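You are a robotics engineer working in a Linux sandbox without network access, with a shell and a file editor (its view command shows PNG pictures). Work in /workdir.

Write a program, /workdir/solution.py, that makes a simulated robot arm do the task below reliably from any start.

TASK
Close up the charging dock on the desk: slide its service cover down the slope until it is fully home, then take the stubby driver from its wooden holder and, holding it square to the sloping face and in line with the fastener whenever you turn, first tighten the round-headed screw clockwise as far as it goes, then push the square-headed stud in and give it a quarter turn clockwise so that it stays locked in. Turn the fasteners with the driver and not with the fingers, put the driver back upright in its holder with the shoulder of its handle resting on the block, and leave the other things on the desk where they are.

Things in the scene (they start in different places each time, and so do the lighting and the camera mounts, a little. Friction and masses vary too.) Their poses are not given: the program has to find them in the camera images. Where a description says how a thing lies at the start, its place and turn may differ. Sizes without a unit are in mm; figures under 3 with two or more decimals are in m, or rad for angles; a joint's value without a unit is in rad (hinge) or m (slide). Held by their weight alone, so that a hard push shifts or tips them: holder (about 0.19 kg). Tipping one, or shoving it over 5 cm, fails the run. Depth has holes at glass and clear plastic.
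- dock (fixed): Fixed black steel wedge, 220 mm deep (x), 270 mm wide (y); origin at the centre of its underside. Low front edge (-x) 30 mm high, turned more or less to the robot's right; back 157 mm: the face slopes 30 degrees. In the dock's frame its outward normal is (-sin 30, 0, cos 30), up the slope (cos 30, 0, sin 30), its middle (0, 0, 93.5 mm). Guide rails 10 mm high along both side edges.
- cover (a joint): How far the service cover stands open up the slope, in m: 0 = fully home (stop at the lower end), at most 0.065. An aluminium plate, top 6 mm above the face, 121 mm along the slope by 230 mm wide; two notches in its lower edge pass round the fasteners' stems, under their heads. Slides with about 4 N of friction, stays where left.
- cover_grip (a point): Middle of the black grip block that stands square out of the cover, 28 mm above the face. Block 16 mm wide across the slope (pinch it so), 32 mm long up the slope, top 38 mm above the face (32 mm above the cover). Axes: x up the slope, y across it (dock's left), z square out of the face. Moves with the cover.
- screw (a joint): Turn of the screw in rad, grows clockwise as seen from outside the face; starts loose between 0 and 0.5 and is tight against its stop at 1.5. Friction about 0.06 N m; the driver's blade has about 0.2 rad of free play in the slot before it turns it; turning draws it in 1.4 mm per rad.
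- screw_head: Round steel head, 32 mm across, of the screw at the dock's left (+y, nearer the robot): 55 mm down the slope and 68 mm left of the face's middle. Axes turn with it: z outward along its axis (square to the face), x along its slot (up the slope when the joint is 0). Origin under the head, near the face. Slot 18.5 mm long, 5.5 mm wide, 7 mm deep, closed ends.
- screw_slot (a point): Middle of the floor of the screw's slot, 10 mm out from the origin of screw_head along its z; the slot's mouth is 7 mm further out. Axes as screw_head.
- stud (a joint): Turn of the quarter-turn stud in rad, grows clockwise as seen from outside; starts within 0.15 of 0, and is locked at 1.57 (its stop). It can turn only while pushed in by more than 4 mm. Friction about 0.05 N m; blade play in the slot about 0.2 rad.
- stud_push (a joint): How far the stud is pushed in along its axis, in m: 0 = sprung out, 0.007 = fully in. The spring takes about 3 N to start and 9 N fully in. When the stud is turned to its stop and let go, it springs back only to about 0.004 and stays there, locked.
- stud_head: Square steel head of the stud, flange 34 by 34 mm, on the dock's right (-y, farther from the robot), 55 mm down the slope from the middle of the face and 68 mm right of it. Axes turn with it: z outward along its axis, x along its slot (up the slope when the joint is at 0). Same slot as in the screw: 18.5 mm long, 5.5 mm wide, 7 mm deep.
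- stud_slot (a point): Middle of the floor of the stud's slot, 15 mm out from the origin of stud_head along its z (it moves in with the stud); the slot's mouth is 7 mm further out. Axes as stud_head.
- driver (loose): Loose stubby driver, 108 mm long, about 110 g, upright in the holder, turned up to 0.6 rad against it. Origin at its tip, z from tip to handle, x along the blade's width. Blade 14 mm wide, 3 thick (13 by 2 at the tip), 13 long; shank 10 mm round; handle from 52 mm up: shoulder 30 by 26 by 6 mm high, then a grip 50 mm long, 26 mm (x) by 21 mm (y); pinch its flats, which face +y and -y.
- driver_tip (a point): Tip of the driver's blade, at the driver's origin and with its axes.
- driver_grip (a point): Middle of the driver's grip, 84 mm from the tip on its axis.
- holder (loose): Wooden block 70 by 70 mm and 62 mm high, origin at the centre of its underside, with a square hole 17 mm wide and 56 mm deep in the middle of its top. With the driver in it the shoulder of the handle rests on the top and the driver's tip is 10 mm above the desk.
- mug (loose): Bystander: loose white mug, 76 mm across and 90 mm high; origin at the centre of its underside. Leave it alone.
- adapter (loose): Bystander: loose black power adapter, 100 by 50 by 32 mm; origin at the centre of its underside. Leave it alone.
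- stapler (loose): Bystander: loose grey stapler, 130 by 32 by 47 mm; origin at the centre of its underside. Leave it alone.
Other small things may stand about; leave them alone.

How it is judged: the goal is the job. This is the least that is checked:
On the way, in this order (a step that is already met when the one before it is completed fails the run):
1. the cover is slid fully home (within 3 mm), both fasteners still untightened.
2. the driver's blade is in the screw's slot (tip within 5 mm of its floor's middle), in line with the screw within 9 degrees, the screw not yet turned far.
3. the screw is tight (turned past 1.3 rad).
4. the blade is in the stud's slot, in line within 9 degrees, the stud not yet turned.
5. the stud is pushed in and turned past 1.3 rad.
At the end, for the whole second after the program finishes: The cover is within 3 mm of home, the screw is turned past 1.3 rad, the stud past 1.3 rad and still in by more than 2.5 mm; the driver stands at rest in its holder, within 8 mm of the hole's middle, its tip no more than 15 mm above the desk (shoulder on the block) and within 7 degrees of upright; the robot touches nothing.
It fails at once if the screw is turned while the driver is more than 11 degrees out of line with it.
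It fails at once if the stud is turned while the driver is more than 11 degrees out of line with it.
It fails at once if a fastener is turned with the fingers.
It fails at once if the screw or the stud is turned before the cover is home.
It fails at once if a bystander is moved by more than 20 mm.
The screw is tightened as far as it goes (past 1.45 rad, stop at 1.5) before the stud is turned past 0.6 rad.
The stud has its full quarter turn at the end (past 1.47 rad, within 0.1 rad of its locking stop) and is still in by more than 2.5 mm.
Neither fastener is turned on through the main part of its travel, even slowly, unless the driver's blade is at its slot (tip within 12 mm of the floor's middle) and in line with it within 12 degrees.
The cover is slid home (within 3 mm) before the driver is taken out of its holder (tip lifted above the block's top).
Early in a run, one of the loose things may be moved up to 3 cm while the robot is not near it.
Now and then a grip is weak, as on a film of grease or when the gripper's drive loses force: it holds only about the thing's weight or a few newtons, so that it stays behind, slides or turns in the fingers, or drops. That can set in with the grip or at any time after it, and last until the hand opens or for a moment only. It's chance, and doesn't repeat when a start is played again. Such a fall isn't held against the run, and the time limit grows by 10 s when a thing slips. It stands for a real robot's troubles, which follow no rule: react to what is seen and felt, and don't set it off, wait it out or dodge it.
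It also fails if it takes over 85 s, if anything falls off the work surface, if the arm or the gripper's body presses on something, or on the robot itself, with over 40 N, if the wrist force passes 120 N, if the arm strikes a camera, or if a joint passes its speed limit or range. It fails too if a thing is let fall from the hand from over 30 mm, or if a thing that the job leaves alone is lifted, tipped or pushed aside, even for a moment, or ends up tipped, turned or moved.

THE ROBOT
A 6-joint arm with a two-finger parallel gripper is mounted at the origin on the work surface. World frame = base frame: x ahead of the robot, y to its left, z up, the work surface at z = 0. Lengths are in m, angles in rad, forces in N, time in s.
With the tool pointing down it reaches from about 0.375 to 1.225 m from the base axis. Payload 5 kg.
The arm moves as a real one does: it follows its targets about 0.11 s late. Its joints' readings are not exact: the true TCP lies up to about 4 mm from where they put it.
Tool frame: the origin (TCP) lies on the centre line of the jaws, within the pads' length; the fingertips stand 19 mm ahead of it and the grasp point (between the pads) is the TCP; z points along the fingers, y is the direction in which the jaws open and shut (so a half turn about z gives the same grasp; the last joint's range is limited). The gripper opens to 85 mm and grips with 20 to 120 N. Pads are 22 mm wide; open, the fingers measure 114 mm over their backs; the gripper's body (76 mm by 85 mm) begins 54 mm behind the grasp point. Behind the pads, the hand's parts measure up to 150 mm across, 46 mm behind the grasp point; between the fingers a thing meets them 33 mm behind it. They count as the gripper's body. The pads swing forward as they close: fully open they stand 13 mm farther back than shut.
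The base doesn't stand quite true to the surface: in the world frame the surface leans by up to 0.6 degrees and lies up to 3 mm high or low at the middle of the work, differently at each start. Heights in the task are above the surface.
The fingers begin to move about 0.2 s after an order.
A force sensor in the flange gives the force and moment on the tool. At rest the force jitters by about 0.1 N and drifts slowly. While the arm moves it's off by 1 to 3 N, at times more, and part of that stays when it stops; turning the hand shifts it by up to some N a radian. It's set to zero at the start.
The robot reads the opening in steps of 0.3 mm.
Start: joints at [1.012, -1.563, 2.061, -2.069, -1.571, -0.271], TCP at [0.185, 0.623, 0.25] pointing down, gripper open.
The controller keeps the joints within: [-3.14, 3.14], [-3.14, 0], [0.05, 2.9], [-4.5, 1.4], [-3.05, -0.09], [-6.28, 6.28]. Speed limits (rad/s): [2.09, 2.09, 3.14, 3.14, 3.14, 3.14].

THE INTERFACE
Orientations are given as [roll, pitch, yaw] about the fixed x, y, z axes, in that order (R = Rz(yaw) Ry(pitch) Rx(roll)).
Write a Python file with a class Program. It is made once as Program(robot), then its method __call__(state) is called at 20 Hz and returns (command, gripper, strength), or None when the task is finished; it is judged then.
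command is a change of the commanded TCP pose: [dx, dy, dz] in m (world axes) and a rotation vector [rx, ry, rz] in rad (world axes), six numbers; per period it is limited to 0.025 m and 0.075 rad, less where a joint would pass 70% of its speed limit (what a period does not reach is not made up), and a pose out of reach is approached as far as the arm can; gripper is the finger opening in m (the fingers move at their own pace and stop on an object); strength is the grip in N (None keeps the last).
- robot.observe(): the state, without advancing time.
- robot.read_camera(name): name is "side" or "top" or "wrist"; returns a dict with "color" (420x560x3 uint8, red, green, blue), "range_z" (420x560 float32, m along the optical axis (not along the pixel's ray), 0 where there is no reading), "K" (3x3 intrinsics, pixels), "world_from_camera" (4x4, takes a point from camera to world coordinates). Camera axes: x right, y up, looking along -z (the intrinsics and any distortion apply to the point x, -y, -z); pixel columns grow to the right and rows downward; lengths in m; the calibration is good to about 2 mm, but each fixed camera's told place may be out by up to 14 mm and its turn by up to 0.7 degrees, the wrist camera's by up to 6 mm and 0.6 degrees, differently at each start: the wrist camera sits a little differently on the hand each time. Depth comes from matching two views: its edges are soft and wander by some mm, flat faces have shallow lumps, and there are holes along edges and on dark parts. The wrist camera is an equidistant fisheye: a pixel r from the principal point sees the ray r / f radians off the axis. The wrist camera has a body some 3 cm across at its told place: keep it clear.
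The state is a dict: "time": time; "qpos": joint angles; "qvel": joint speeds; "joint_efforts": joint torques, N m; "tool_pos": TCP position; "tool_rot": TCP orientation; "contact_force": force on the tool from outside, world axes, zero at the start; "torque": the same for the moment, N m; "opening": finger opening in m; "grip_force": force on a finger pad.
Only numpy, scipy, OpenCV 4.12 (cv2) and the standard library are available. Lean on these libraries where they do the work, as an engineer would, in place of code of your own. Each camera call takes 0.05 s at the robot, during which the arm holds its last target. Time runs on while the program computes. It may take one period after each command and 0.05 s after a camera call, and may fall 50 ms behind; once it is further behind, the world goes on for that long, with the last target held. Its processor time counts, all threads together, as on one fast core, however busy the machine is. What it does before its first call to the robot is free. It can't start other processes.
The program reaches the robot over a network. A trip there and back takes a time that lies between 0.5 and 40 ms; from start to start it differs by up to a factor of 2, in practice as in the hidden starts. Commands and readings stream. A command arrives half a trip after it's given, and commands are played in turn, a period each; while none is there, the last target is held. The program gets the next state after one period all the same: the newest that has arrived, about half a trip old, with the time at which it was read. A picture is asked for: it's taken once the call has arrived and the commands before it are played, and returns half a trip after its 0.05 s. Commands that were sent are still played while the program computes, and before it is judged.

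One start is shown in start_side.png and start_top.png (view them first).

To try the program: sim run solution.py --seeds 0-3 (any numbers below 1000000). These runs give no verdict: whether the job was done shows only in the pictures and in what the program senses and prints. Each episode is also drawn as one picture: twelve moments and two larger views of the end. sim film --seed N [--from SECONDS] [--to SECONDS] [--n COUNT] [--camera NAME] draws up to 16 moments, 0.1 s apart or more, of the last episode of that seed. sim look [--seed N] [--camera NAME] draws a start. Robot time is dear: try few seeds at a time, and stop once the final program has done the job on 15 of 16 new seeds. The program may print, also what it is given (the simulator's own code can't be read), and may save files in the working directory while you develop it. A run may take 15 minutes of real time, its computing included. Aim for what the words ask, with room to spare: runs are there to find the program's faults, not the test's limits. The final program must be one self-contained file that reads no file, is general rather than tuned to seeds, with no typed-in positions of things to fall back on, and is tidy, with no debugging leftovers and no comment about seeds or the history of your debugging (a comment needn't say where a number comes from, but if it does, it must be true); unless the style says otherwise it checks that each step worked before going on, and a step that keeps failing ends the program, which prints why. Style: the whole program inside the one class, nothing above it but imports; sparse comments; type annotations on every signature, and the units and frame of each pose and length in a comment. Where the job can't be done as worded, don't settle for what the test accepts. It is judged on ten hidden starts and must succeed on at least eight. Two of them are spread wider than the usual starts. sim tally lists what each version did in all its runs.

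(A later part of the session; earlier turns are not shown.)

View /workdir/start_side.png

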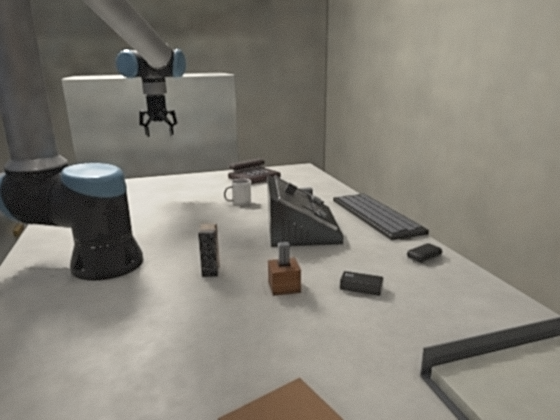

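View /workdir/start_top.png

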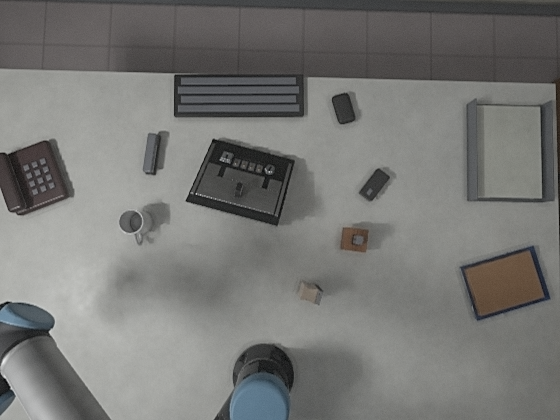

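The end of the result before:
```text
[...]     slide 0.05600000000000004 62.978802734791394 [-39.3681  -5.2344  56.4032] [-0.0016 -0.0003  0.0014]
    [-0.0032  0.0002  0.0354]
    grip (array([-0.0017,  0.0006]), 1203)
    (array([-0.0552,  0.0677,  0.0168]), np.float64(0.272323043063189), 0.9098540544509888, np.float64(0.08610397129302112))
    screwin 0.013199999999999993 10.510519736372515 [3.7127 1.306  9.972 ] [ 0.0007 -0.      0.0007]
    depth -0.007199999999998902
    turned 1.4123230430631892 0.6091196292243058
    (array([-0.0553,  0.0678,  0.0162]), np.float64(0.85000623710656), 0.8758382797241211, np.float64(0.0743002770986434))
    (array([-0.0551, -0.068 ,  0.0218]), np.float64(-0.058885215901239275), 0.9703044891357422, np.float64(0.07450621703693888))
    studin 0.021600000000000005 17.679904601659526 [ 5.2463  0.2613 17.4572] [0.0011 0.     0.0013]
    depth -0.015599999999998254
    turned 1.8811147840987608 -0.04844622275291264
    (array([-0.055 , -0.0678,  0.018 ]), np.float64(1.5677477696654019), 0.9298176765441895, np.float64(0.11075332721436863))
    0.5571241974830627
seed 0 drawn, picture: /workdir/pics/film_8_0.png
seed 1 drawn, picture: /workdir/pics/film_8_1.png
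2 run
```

```bash
cd /workdir; cat > v4.py <<'E'
import numpy as np,pickle,cv2,sys
from scipy.spatial.transform import Rotation as Ro
np.set_printoptions(precision=3,suppress=True,linewidth=170)
sh,log=pickle.load(open('d/e2_5817.pkl','rb'))
ims=[]
for k in ('pinch','home','h2','h4','h5','h6','h7','screw0','screw1','screw2','screw3','stud3'):
    ims.append(sh[k]['color'][...,::-1])
cv2.imwrite('a.png',np.vstack([np.hstack(ims[i:i+3]) for i in (0,3,6,9)]))
ims=[]
for k in ('h7','screw0','screw1'):
    c=sh[k];z=c['range_z'];h=cv2.applyColorMap(np.clip((z-.08)/.2*255,0,255).astype('u1'),cv2.COLORMAP_TURBO);h[z==0]=0
    ims.append(cv2.resize(np.vstack([c['color'][160:400,200:340,::-1],h[160:400,200:340]]),None,fx=3.5,fy=3.5,interpolation=cv2.INTER_CUBIC))
cv2.imwrite('b.png',np.hstack(ims))
F=sh['face'][:3,:3]
for st,T,tag in log:
    if tag in('close','slide','grasp','screwin','screwturn','studin','studturn'):
        R=Ro.from_euler('xyz',st['tool_rot']).as_matrix()
        print(tag,'%.2f'%st['time'],st['contact_force']@F,st['torque']@F,(st['tool_pos']-T[:3,3])@F*1e3,Ro.from_matrix(R@T[:3,:3].T).as_rotvec()@F[:,2]//.001,round(st['opening'],4),round(st['grip_force']))
E
python3 v4.py > o.txt; grep -E 'close|grasp' o.txt; grep slide o.txt | awk 'NR%3==0 || NR>45'; grep screw o.txt | awk 'NR%2==0';grep stud o.txt | awk 'NR%3==0'
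```

View /workdir/a.png

View /workdir/b.png

```text
close 12.62 [-12.389   8.897   1.756] [ 0.284  1.472 -0.135] [0.046 0.002 0.026] -1.0 0.0449 0
close 12.68 [-12.386   8.938   1.603] [ 0.283  1.472 -0.141] [ 0.021 -0.002  0.01 ] -1.0 0.0449 0
close 12.72 [-12.085   8.668   1.651] [ 0.282  1.478 -0.134] [ 0.019 -0.003 -0.008] -1.0 0.0449 0
close 12.78 [-12.156   9.033   1.509] [ 0.296  1.474 -0.137] [ 0.008 -0.003  0.   ] -1.0 0.0449 0
close 12.82 [-12.421   8.737   1.675] [ 0.288  1.472 -0.142] [ 0.007 -0.005 -0.001] -1.0 0.0449 0
close 12.88 [-12.072   8.664   1.53 ] [ 0.287  1.475 -0.134] [ 0.006 -0.006  0.002] -1.0 0.0392 0
close 12.93 [-12.322   8.835   1.486] [ 0.293  1.478 -0.138] [ 0.006 -0.003  0.005] -1.0 0.0318 0
close 12.97 [-12.358   8.701   1.438] [ 0.282  1.478 -0.139] [ 0.004 -0.01   0.002] -1.0 0.0242 0
close 13.03 [-11.616  11.565   5.19 ] [ 1.691  1.306 -0.2  ] [ 0.006 -0.007 -0.001] -1.0 0.0169 4
close 13.07 [-11.223  16.829   3.018] [ 2.473  0.985 -0.359] [-0.122  0.389  0.23 ] -1.0 0.0147 61
close 13.12 [-11.626  17.453   4.938] [ 2.653  1.261 -0.351] [-0.118  0.377  0.232] -1.0 0.0147 61
close 13.18 [-11.702  17.241   4.789] [ 2.612  1.276 -0.349] [-0.123  0.386  0.221] -1.0 0.0147 61
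close 13.22 [-11.526  17.607   4.993] [ 2.603  1.274 -0.349] [-0.119  0.386  0.227] -1.0 0.0147 61
close 13.28 [-11.86   17.172   4.73 ] [ 2.591  1.281 -0.346] [-0.123  0.386  0.233] -1.0 0.0147 61
close 13.32 [-11.71   17.372   4.718] [ 2.594  1.282 -0.348] [-0.119  0.387  0.226] -1.0 0.0147 61
close 13.38 [-11.902  17.069   5.028] [ 2.59   1.283 -0.346] [-0.133  0.392  0.233] -1.0 0.0147 61
close 13.43 [-11.686  17.2     4.997] [ 2.587  1.277 -0.346] [-0.117  0.387  0.221] -1.0 0.0147 61
close 13.47 [-11.721  17.452   4.797] [ 2.593  1.274 -0.347] [-0.114  0.386  0.218] -1.0 0.0147 61
close 13.53 [-11.798  17.351   5.337] [ 2.594  1.274 -0.349] [-0.114  0.387  0.216] -1.0 0.0147 61
grasp 23.43 [-10.96    8.78    7.008] [ 0.177  0.459 -0.273] [ 0.062 -0.043 -0.026] 0.0 0.0449 0
grasp 23.53 [-10.769   8.716   6.694] [ 0.188  0.457 -0.275] [ 0.007 -0.012 -0.011] 0.0 0.0449 0
grasp 23.58 [-11.305   8.658   6.713] [ 0.187  0.47  -0.28 ] [ 0.006 -0.007 -0.005] 0.0 0.0449 0
grasp 23.63 [-11.097   9.119   7.   ] [ 0.186  0.456 -0.275] [ 0.006 -0.007 -0.004] -1.0 0.0449 0
grasp 23.68 [-10.721   8.818   7.265] [ 0.183  0.466 -0.277] [ 0.001 -0.002 -0.003] -1.0 0.0449 0
grasp 23.73 [-10.979   9.131   6.725] [ 0.187  0.454 -0.278] [ 0.002 -0.002  0.011] -1.0 0.0392 0
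grasp 23.78 [-11.096   8.855   7.148] [ 0.19   0.457 -0.277] [ 0.004 -0.004 -0.004] -1.0 0.0318 0
grasp 23.83 [-11.049   9.144   6.945] [ 0.187  0.462 -0.278] [-0.001 -0.014  0.004] 0.0 0.0242 0
grasp 23.88 [-11.794   8.998   6.802] [ 0.218  0.568 -0.295] [-0.034  0.109  0.295] -1.0 0.0199 98
grasp 23.93 [-10.785   8.852   8.28 ] [ 0.176  0.548 -0.27 ] [-0.044  0.105  0.263] -1.0 0.0199 98
grasp 23.98 [-10.045   9.128   8.928] [ 0.201  0.554 -0.281] [-0.044  0.094  0.26 ] -1.0 0.0199 98
grasp 24.03 [-10.348   9.397   8.836] [ 0.195  0.551 -0.288] [-0.048  0.1    0.256] -1.0 0.0199 98
grasp 24.08 [-10.279   9.094   9.183] [ 0.196  0.553 -0.284] [-0.048  0.094  0.257] -1.0 0.0199 98
grasp 24.13 [-10.312   8.891   8.824] [ 0.197  0.539 -0.284] [-0.045  0.102  0.259] -1.0 0.0199 98
grasp 24.18 [-10.039   9.052   8.768] [ 0.203  0.55  -0.281] [-0.049  0.094  0.253] -1.0 0.0199 98
grasp 24.23 [-9.934  9.111  8.825] [ 0.2    0.547 -0.284] [-0.039  0.099  0.251] -1.0 0.0199 98
grasp 24.28 [-10.177   8.635   8.826] [ 0.201  0.542 -0.29 ] [-0.049  0.094  0.263] -1.0 0.0199 98
grasp 24.33 [-10.4     9.068   9.017] [ 0.202  0.55  -0.28 ] [-0.048  0.095  0.254] -1.0 0.0199 98
grasp 24.38 [-10.249   9.257   8.646] [ 0.205  0.543 -0.283] [-0.047  0.094  0.257] -1.0 0.0199 98
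slide 13.72 [-11.278  17.636   4.84 ] [ 2.592  1.274 -0.345] [-0.123  0.388  0.222] -1.0 0.0147 61
slide 13.88 [-8.388 18.052  5.972] [ 2.796  0.552 -0.349] [2.52  0.429 0.231] -1.0 0.0147 61
slide 14.03 [-8.304 19.702  6.095] [ 3.12   0.543 -0.339] [3.009 0.466 0.256] -1.0 0.0147 61
slide 14.18 [-7.99  19.075  6.327] [ 3.088  0.533 -0.341] [3.024 0.461 0.285] -1.0 0.0147 61
slide 14.32 [-8.575 19.036  6.423] [ 3.082  0.531 -0.34 ] [3.018 0.452 0.304] -1.0 0.0147 61
slide 14.47 [-8.514 19.308  7.041] [ 3.056  0.534 -0.344] [3.005 0.46  0.329] -1.0 0.0147 61
slide 14.62 [-8.78  19.635  6.737] [ 3.049  0.536 -0.345] [2.996 0.454 0.348] -1.0 0.0147 61
slide 14.78 [-8.582 18.976  7.622] [ 3.017  0.525 -0.34 ] [2.985 0.44  0.377] -1.0 0.0147 61
slide 14.93 [-9.091 19.238  7.281] [ 2.997  0.533 -0.344] [2.978 0.44  0.397] -1.0 0.0147 61
slide 15.07 [-8.    18.872  7.865] [ 2.977  0.523 -0.342] [2.97  0.434 0.427] -1.0 0.0147 61
slide 15.22 [-8.023 18.608  8.183] [ 2.96   0.518 -0.346] [2.952 0.437 0.451] -1.0 0.0147 61
slide 15.38 [-8.804 18.899  8.235] [ 2.941  0.523 -0.342] [2.944 0.434 0.467] -1.0 0.0147 62
slide 15.53 [-8.318 18.98   7.836] [ 2.922  0.512 -0.339] [2.938 0.42  0.498] -1.0 0.0147 62
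slide 15.68 [-9.271 18.187  8.929] [ 2.879  0.521 -0.351] [2.933 0.418 0.513] -1.0 0.0147 62
slide 15.82 [-8.538 18.256  8.402] [ 2.873  0.51  -0.345] [2.923 0.414 0.534] -1.0 0.0147 62
slide 15.88 [-8.33  18.339  8.916] [ 2.859  0.501 -0.344] [2.916 0.416 0.54 ] -1.0 0.0147 62
slide 15.93 [-8.759 17.896  8.153] [ 2.845  0.503 -0.346] [2.917 0.416 0.545] -1.0 0.0147 62
slide 15.97 [-8.039 17.737  8.534] [ 2.84   0.499 -0.342] [2.916 0.414 0.559] -1.0 0.0147 62
slide 16.02 [-8.698 18.6    9.355] [ 2.838  0.508 -0.346] [2.907 0.414 0.562] -1.0 0.0147 62
slide 16.07 [-8.306 18.241  9.356] [ 2.824  0.503 -0.349] [2.903 0.41  0.571] -1.0 0.0147 62
slide 16.12 [14.212 19.906 20.246] [ 3.333 -5.896 -0.378] [2.077 0.41  0.531] -1.0 0.0147 63
slide 16.18 [32.426 21.828 28.597] [  3.793 -10.727  -0.379] [1.848 0.412 0.497] -1.0 0.0147 65
slide 16.23 [39.218 22.633 31.158] [  4.044 -12.711  -0.378] [1.749 0.402 0.489] -1.0 0.0147 65
slide 16.27 [41.75  23.214 31.948] [  4.171 -13.286  -0.391] [1.706 0.398 0.498] -1.0 0.0147 65
slide 16.32 [42.417 23.526 31.815] [  4.218 -13.426  -0.389] [1.706 0.389 0.494] -1.0 0.0147 65
slide 16.38 [42.154 23.699 31.326] [  4.226 -13.438  -0.391] [1.702 0.389 0.508] -1.0 0.0147 65
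slide 16.43 [42.376 23.157 31.629] [  4.209 -13.433  -0.392] [1.702 0.385 0.508] -1.0 0.0147 65
slide 16.48 [42.337 22.998 31.294] [  4.196 -13.413  -0.392] [1.701 0.384 0.5  ] -1.0 0.0147 65
screwin 29.51 [-11.58   13.918  -0.089] [ 0.468  1.622 -0.176] [ 0.013 -0.006 -0.096] 0.0 0.0199 98
screwin 29.61 [-12.124  13.842   0.165] [ 0.472  1.626 -0.168] [0.009 0.005 0.31 ] -1.0 0.0199 98
screwin 29.71 [-11.956  13.926   0.291] [ 0.47   1.629 -0.169] [-0.002 -0.003  0.962] -1.0 0.0199 98
screwin 29.81 [-11.487  13.407   0.319] [ 0.467  1.616 -0.165] [ 0.004 -0.016  1.128] 0.0 0.0199 98
screwin 29.91 [-12.166  13.597  -0.166] [ 0.461  1.621 -0.164] [ 0.011 -0.013  1.143] 0.0 0.0199 98
screwin 30.01 [-12.05   13.836   0.395] [ 0.465  1.626 -0.169] [ 0.013 -0.016  1.147] 0.0 0.0199 98
screwin 30.11 [-12.021  14.499   0.429] [ 0.469  1.631 -0.166] [ 0.013 -0.015  1.148] 0.0 0.0199 98
screwin 30.21 [-12.033  14.317   0.475] [ 0.463  1.627 -0.17 ] [ 0.017 -0.014  1.14 ] 0.0 0.0199 98
screwin 30.31 [-12.104  13.886   0.751] [ 0.461  1.635 -0.169] [ 0.009 -0.002  1.146] -1.0 0.0199 98
screwin 30.41 [-12.51   14.009   0.628] [ 0.462  1.643 -0.17 ] [ 0.008 -0.001  1.147] -1.0 0.0199 98
screwin 30.51 [-12.274  14.098   0.219] [ 0.459  1.638 -0.174] [ 0.01  -0.001  1.14 ] -1.0 0.0199 98
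screwin 30.61 [-12.244  14.164   0.652] [ 0.46   1.643 -0.17 ] [ 0.008 -0.009  1.148] -1.0 0.0199 98
screwin 30.71 [-11.931  14.022   0.36 ] [ 0.463  1.633 -0.175] [ 0.012 -0.005  1.144] -1.0 0.0199 98
screwin 30.81 [-11.498  14.079   0.759] [ 0.459  1.627 -0.177] [ 0.015 -0.008  1.149] -1.0 0.0199 98
screwin 30.91 [-11.716  14.336   0.807] [ 0.47   1.631 -0.173] [ 0.015 -0.005  1.143] -1.0 0.0199 98
screwin 31.01 [-12.156  13.957   0.574] [ 0.468  1.642 -0.179] [ 0.011 -0.002  1.154] -1.0 0.0199 98
screwin 31.11 [-12.18   14.346   0.523] [ 0.47   1.633 -0.175] [ 0.012 -0.003  1.152] -1.0 0.0199 98
screwin 31.21 [-11.962  14.163   0.632] [ 0.471  1.642 -0.171] [ 0.007 -0.008  1.143] -1.0 0.0199 98
screwin 31.31 [-10.659  14.026   8.925] [ 0.587  0.993 -0.174] [-0.13   0.01   1.175] -1.0 0.0199 99
screwin 31.41 [-9.326 14.157 12.666] [ 0.568  0.742 -0.178] [-0.263  0.005  1.059] -1.0 0.0199 99
screwin 31.51 [-9.973 13.569 12.441] [ 0.377  0.988 -0.173] [-0.285  0.014  1.051] -1.0 0.0199 99
screwin 31.61 [-10.223  13.51   12.399] [ 0.449  0.97  -0.179] [-0.324 -0.011  1.061] -1.0 0.0199 99
screwin 31.71 [-10.244  14.05   12.047] [ 0.461  0.96  -0.183] [-0.331 -0.007  1.057] -1.0 0.0199 99
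screwin 31.81 [-9.746 13.738 12.531] [ 0.45   0.965 -0.176] [-0.321 -0.008  1.056] -1.0 0.0199 99
screwturn 31.96 [-10.432  13.935  11.536] [ 0.434  1.006 -0.178] [-0.318 -0.007  0.575] 19.0 0.0199 99
screwturn 32.06 [-11.045  13.539   8.257] [ 0.386  1.51  -0.166] [-0.261 -0.018  0.666] 51.0 0.0199 99
screwturn 32.16 [-11.205  14.226   8.156] [ 0.475  1.629 -0.171] [-0.271 -0.004  0.686] 59.0 0.0199 99
screwturn 32.26 [-12.046  14.48    7.299] [ 0.496  1.619 -0.172] [-0.273  0.003  0.692] 61.0 0.0199 99
screwturn 32.36 [-11.728  15.115   7.466] [ 0.5    1.602 -0.175] [-0.266 -0.002  0.683] 61.0 0.0199 99
screwturn 32.46 [-10.548  15.426   7.86 ] [ 0.528  1.603 -0.174] [-0.272 -0.001  0.706] 61.0 0.0199 99
screwturn 32.56 [-10.912  15.831   7.918] [ 0.544  1.59  -0.184] [-0.272 -0.002  0.767] 61.0 0.0199 99
screwturn 32.66 [-11.18   16.853   8.545] [ 0.668  1.481 -0.157] [-0.28  0.02  0.81] 61.0 0.0199 99
screwturn 32.76 [-9.464 17.189  9.816] [ 0.733  1.404 -0.092] [-0.283  0.019  0.846] 61.0 0.0199 99
screwturn 32.86 [-9.652 17.772  9.   ] [ 0.796  1.368 -0.017] [-0.295  0.028  0.904] 61.0 0.0199 99
screwturn 32.96 [-9.531 17.985  9.954] [0.82  1.112 0.085] [-0.293  0.029  0.93 ] 61.0 0.0199 99
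screwturn 33.06 [-8.658 18.51  10.306] [0.92  1.295 0.184] [-0.318  0.039  0.987] 61.0 0.0199 99
screwturn 33.16 [-9.43  17.84  10.943] [0.936 1.299 0.231] [-0.341  0.04   1.036] 61.0 0.0199 99
screwturn 33.26 [-9.049 18.504 11.587] [0.973 1.236 0.255] [-0.351  0.038  1.081] 61.0 0.0199 99
screwturn 33.36 [-8.156 19.528 12.516] [0.977 1.162 0.285] [-0.362  0.043  1.118] 61.0 0.0199 99
screwturn 33.46 [-7.089 18.912 12.013] [1.009 1.082 0.302] [-0.37   0.041  1.167] 61.0 0.0199 99
screwturn 33.56 [-7.068 20.426 13.329] [1.029 0.986 0.32 ] [-0.379  0.042  1.212] 61.0 0.0199 99
screwturn 33.66 [-7.2   20.447 13.24 ] [1.106 1.207 0.335] [-0.384  0.037  1.256] 61.0 0.0199 99
screwturn 33.76 [-7.732 21.185 12.723] [1.309 1.445 0.359] [-0.47   0.088  1.306] 61.0 0.0199 99
screwturn 33.86 [-7.187 21.731 14.214] [1.386 1.39  0.368] [-0.489  0.107  1.347] 61.0 0.0199 99
screwturn 33.96 [-6.058 22.161 14.53 ] [1.417 1.281 0.398] [-0.497  0.111  1.395] 61.0 0.0199 100
screwturn 34.06 [-6.157 22.036 15.217] [1.469 1.238 0.415] [-0.505  0.118  1.439] 61.0 0.0199 100
screwturn 34.16 [-4.596 22.819 15.631] [1.499 1.114 0.451] [-0.512  0.119  1.478] 61.0 0.0199 100
screwturn 34.26 [-4.145 23.488 15.751] [1.531 1.022 0.459] [-0.519  0.129  1.534] 61.0 0.0199 100
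screwturn 34.36 [-4.1   22.39  16.587] [1.548 0.93  0.463] [-0.527  0.13   1.52 ] 22.0 0.0199 100
screwturn 34.46 [-3.426 22.921 16.467] [1.571 0.875 0.511] [-0.526  0.126  1.533] 4.0 0.0199 100
screwturn 34.56 [-3.217 22.831 15.832] [1.569 0.872 0.497] [-0.523  0.128  1.517] 1.0 0.0199 100
studin 39.72 [-12.165  10.503   0.35 ] [ 0.344  1.639 -0.143] [ 0.003  0.004 -0.099] -1.0 0.0199 100
studin 39.87 [-12.341  10.631   0.421] [ 0.334  1.633 -0.144] [ 0.001 -0.001  0.958] -1.0 0.0199 100
studin 40.02 [-12.693  10.528   0.326] [ 0.343  1.653 -0.144] [ 0.016 -0.021  1.118] 0.0 0.0199 100
studin 40.17 [-12.716   9.989   0.498] [ 0.34   1.648 -0.15 ] [0.006 0.008 1.13 ] -1.0 0.0199 100
studin 40.32 [-12.752  10.783   0.303] [ 0.345  1.659 -0.146] [0.003 0.012 1.135] -1.0 0.0199 100
studin 40.47 [-12.819   9.82    0.462] [ 0.338  1.638 -0.146] [0.002 0.013 1.137] -1.0 0.0199 100
studin 40.62 [-12.73   10.101   0.386] [ 0.334  1.652 -0.152] [0.003 0.009 1.146] -1.0 0.0199 100
studin 40.77 [-12.457  10.533   0.456] [ 0.34   1.641 -0.144] [0.004 0.01  1.145] -1.0 0.0199 100
studin 40.92 [-12.612  10.153   0.664] [ 0.344  1.641 -0.146] [0.003 0.006 1.137] -1.0 0.0199 100
studin 41.07 [-12.726  10.591   0.708] [ 0.337  1.641 -0.143] [0.004 0.01  1.144] -1.0 0.0199 100
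studin 41.22 [-12.858  10.685   0.437] [ 0.344  1.658 -0.151] [0.005 0.    1.137] -1.0 0.0199 100
studin 41.37 [-13.024  10.446   0.019] [ 0.343  1.657 -0.147] [0.013 0.002 1.143] -1.0 0.0199 100
studin 41.52 [-12.318  10.423   3.384] [ 0.422  1.45  -0.147] [-0.05  -0.004  1.33 ] -1.0 0.0199 100
studin 41.67 [-12.391  10.645   4.223] [ 0.468  1.382 -0.154] [-0.08  -0.009  1.486] 0.0 0.0199 100
studin 41.82 [-11.916  11.333   4.913] [ 0.519  1.318 -0.149] [-0.091 -0.007  1.565] 0.0 0.0199 100
studin 41.97 [-12.189  11.212   6.277] [ 0.507  1.327 -0.157] [-0.121 -0.011  1.664] 0.0 0.0199 100
studin 42.12 [-12.017  11.14    6.801] [ 0.567  1.242 -0.157] [-0.142 -0.023  1.747] 0.0 0.0199 101
studin 42.27 [-11.619  11.181   8.152] [ 0.614  1.174 -0.155] [-0.156 -0.031  1.832] 0.0 0.0199 101
studin 42.42 [-11.307  11.761   8.313] [ 0.659  1.096 -0.148] [-0.177 -0.031  1.918] 0.0 0.0199 101
studin 42.57 [-10.432  11.692  16.439] [ 0.626  0.861 -0.155] [-0.36  -0.101  1.714] 0.0 0.0199 102
studin 42.72 [-9.77  11.622 18.001] [ 0.749  0.589 -0.151] [-0.424 -0.12   1.656] 0.0 0.0199 102
studin 42.87 [-9.932 11.459 18.303] [ 0.755  0.582 -0.155] [-0.423 -0.122  1.656] 0.0 0.0199 102
studin 43.02 [-9.513 11.746 17.953] [ 0.755  0.576 -0.154] [-0.419 -0.124  1.648] 0.0 0.0199 102
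studturn 43.22 [-10.197  11.636  15.78 ] [ 0.664  0.774 -0.15 ] [-0.394 -0.105  1.25 ] 39.0 0.0199 102
studturn 43.37 [-12.556  10.593  12.92 ] [ 0.359  1.603 -0.146] [-0.428 -0.13   1.328] 59.0 0.0199 102
studturn 43.52 [-12.698  11.5    13.218] [ 0.377  1.648 -0.147] [-0.453 -0.136  1.32 ] 61.0 0.0199 102
studturn 43.67 [-12.988  12.5    13.883] [ 0.407  1.638 -0.149] [-0.448 -0.142  1.32 ] 61.0 0.0199 102
studturn 43.82 [-12.258  13.211  13.862] [ 0.763  1.52  -0.154] [-0.448 -0.101  1.312] 61.0 0.0199 102
studturn 43.97 [-11.26   14.408  14.318] [ 0.829  1.496 -0.12 ] [-0.444 -0.08   1.319] 61.0 0.0199 102
studturn 44.12 [-11.504  14.843  13.955] [ 0.846  1.496 -0.124] [-0.434 -0.074  1.314] 61.0 0.0199 102
studturn 44.27 [-11.615  15.516  13.309] [ 0.874  1.474 -0.12 ] [-0.443 -0.067  1.321] 61.0 0.0199 102
studturn 44.42 [-10.531  16.285  13.117] [ 0.887  1.462 -0.121] [-0.439 -0.072  1.32 ] 61.0 0.0199 102
studturn 44.57 [-10.525  16.631  13.241] [ 0.897  1.454 -0.13 ] [-0.44  -0.07   1.314] 61.0 0.0199 102
studturn 44.72 [-11.145  17.284  13.345] [ 0.919  1.451 -0.138] [-0.437 -0.073  1.317] 61.0 0.0199 102
studturn 44.87 [-10.21   18.077  13.126] [ 0.941  1.451 -0.141] [-0.446 -0.073  1.32 ] 61.0 0.0199 102
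studturn 45.02 [-9.727 18.395 14.468] [ 0.946  1.432 -0.141] [-0.442 -0.076  1.315] 61.0 0.0199 102
studturn 45.17 [-9.269 19.443 13.317] [ 0.97   1.422 -0.144] [-0.448 -0.073  1.326] 61.0 0.0199 102
studturn 45.32 [-8.974 18.573 12.92 ] [ 0.966  1.412 -0.138] [-0.445 -0.076  1.313] 61.0 0.0199 102
studturn 45.47 [-8.378 20.257 13.031] [ 0.993  1.408 -0.143] [-0.437 -0.074  1.322] 61.0 0.0199 102
studturn 45.62 [-7.864 20.202 13.313] [ 1.004  1.398 -0.142] [-0.449 -0.072  1.324] 61.0 0.0199 102
studturn 45.77 [-6.705 20.045 13.151] [ 1.022  1.382 -0.142] [-0.447 -0.073  1.32 ] 61.0 0.0199 102
studturn 45.92 [-6.512 20.179 13.044] [ 1.016  1.382 -0.142] [-0.45  -0.073  1.317] 61.0 0.0199 102
studturn 46.07 [-6.445 21.072 13.242] [ 1.039  1.377 -0.146] [-0.454 -0.071  1.324] 61.0 0.0199 102
studturn 46.22 [-6.105 21.282 14.125] [ 1.033  1.318 -0.147] [-0.443 -0.075  1.313] 61.0 0.0199 102
studturn 46.37 [-5.038 21.144 12.712] [ 1.031  1.315 -0.147] [-0.443 -0.08   1.319] 61.0 0.0199 102
studturn 46.52 [-4.53  20.898 12.861] [ 1.047  1.303 -0.136] [-0.446 -0.076  1.312] 61.0 0.0199 102
studturn 46.67 [-3.2   21.316 13.258] [ 1.058  1.299 -0.141] [-0.457 -0.077  1.318] 61.0 0.0199 102
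studturn 46.82 [-2.778 21.813 13.173] [ 1.057  1.294 -0.135] [-0.45  -0.083  1.324] 61.0 0.0199 102
studturn 46.97 [-2.45  21.205 12.84 ] [ 1.065  1.275 -0.136] [-0.455 -0.071  1.309] 61.0 0.0199 102
studturn 47.12 [-1.883 21.877 13.486] [ 1.078  1.265 -0.128] [-0.456 -0.077  1.323] 61.0 0.0199 102
studturn 47.27 [-1.289 21.771 13.104] [ 1.094  1.245 -0.128] [-0.46  -0.069  1.325] 61.0 0.0199 102
studturn 47.42 [-0.969 21.157 13.949] [ 1.105  1.244 -0.125] [-0.459 -0.068  1.321] 61.0 0.0199 102
studturn 47.57 [ 0.034 20.87  13.071] [ 0.937  1.124 -0.054] [-0.446 -0.092  1.306] 41.0 0.0199 102
studturn 47.72 [ 0.936 20.792 13.386] [0.865 1.087 0.001] [-0.438 -0.114  1.322] 4.0 0.0199 102
```

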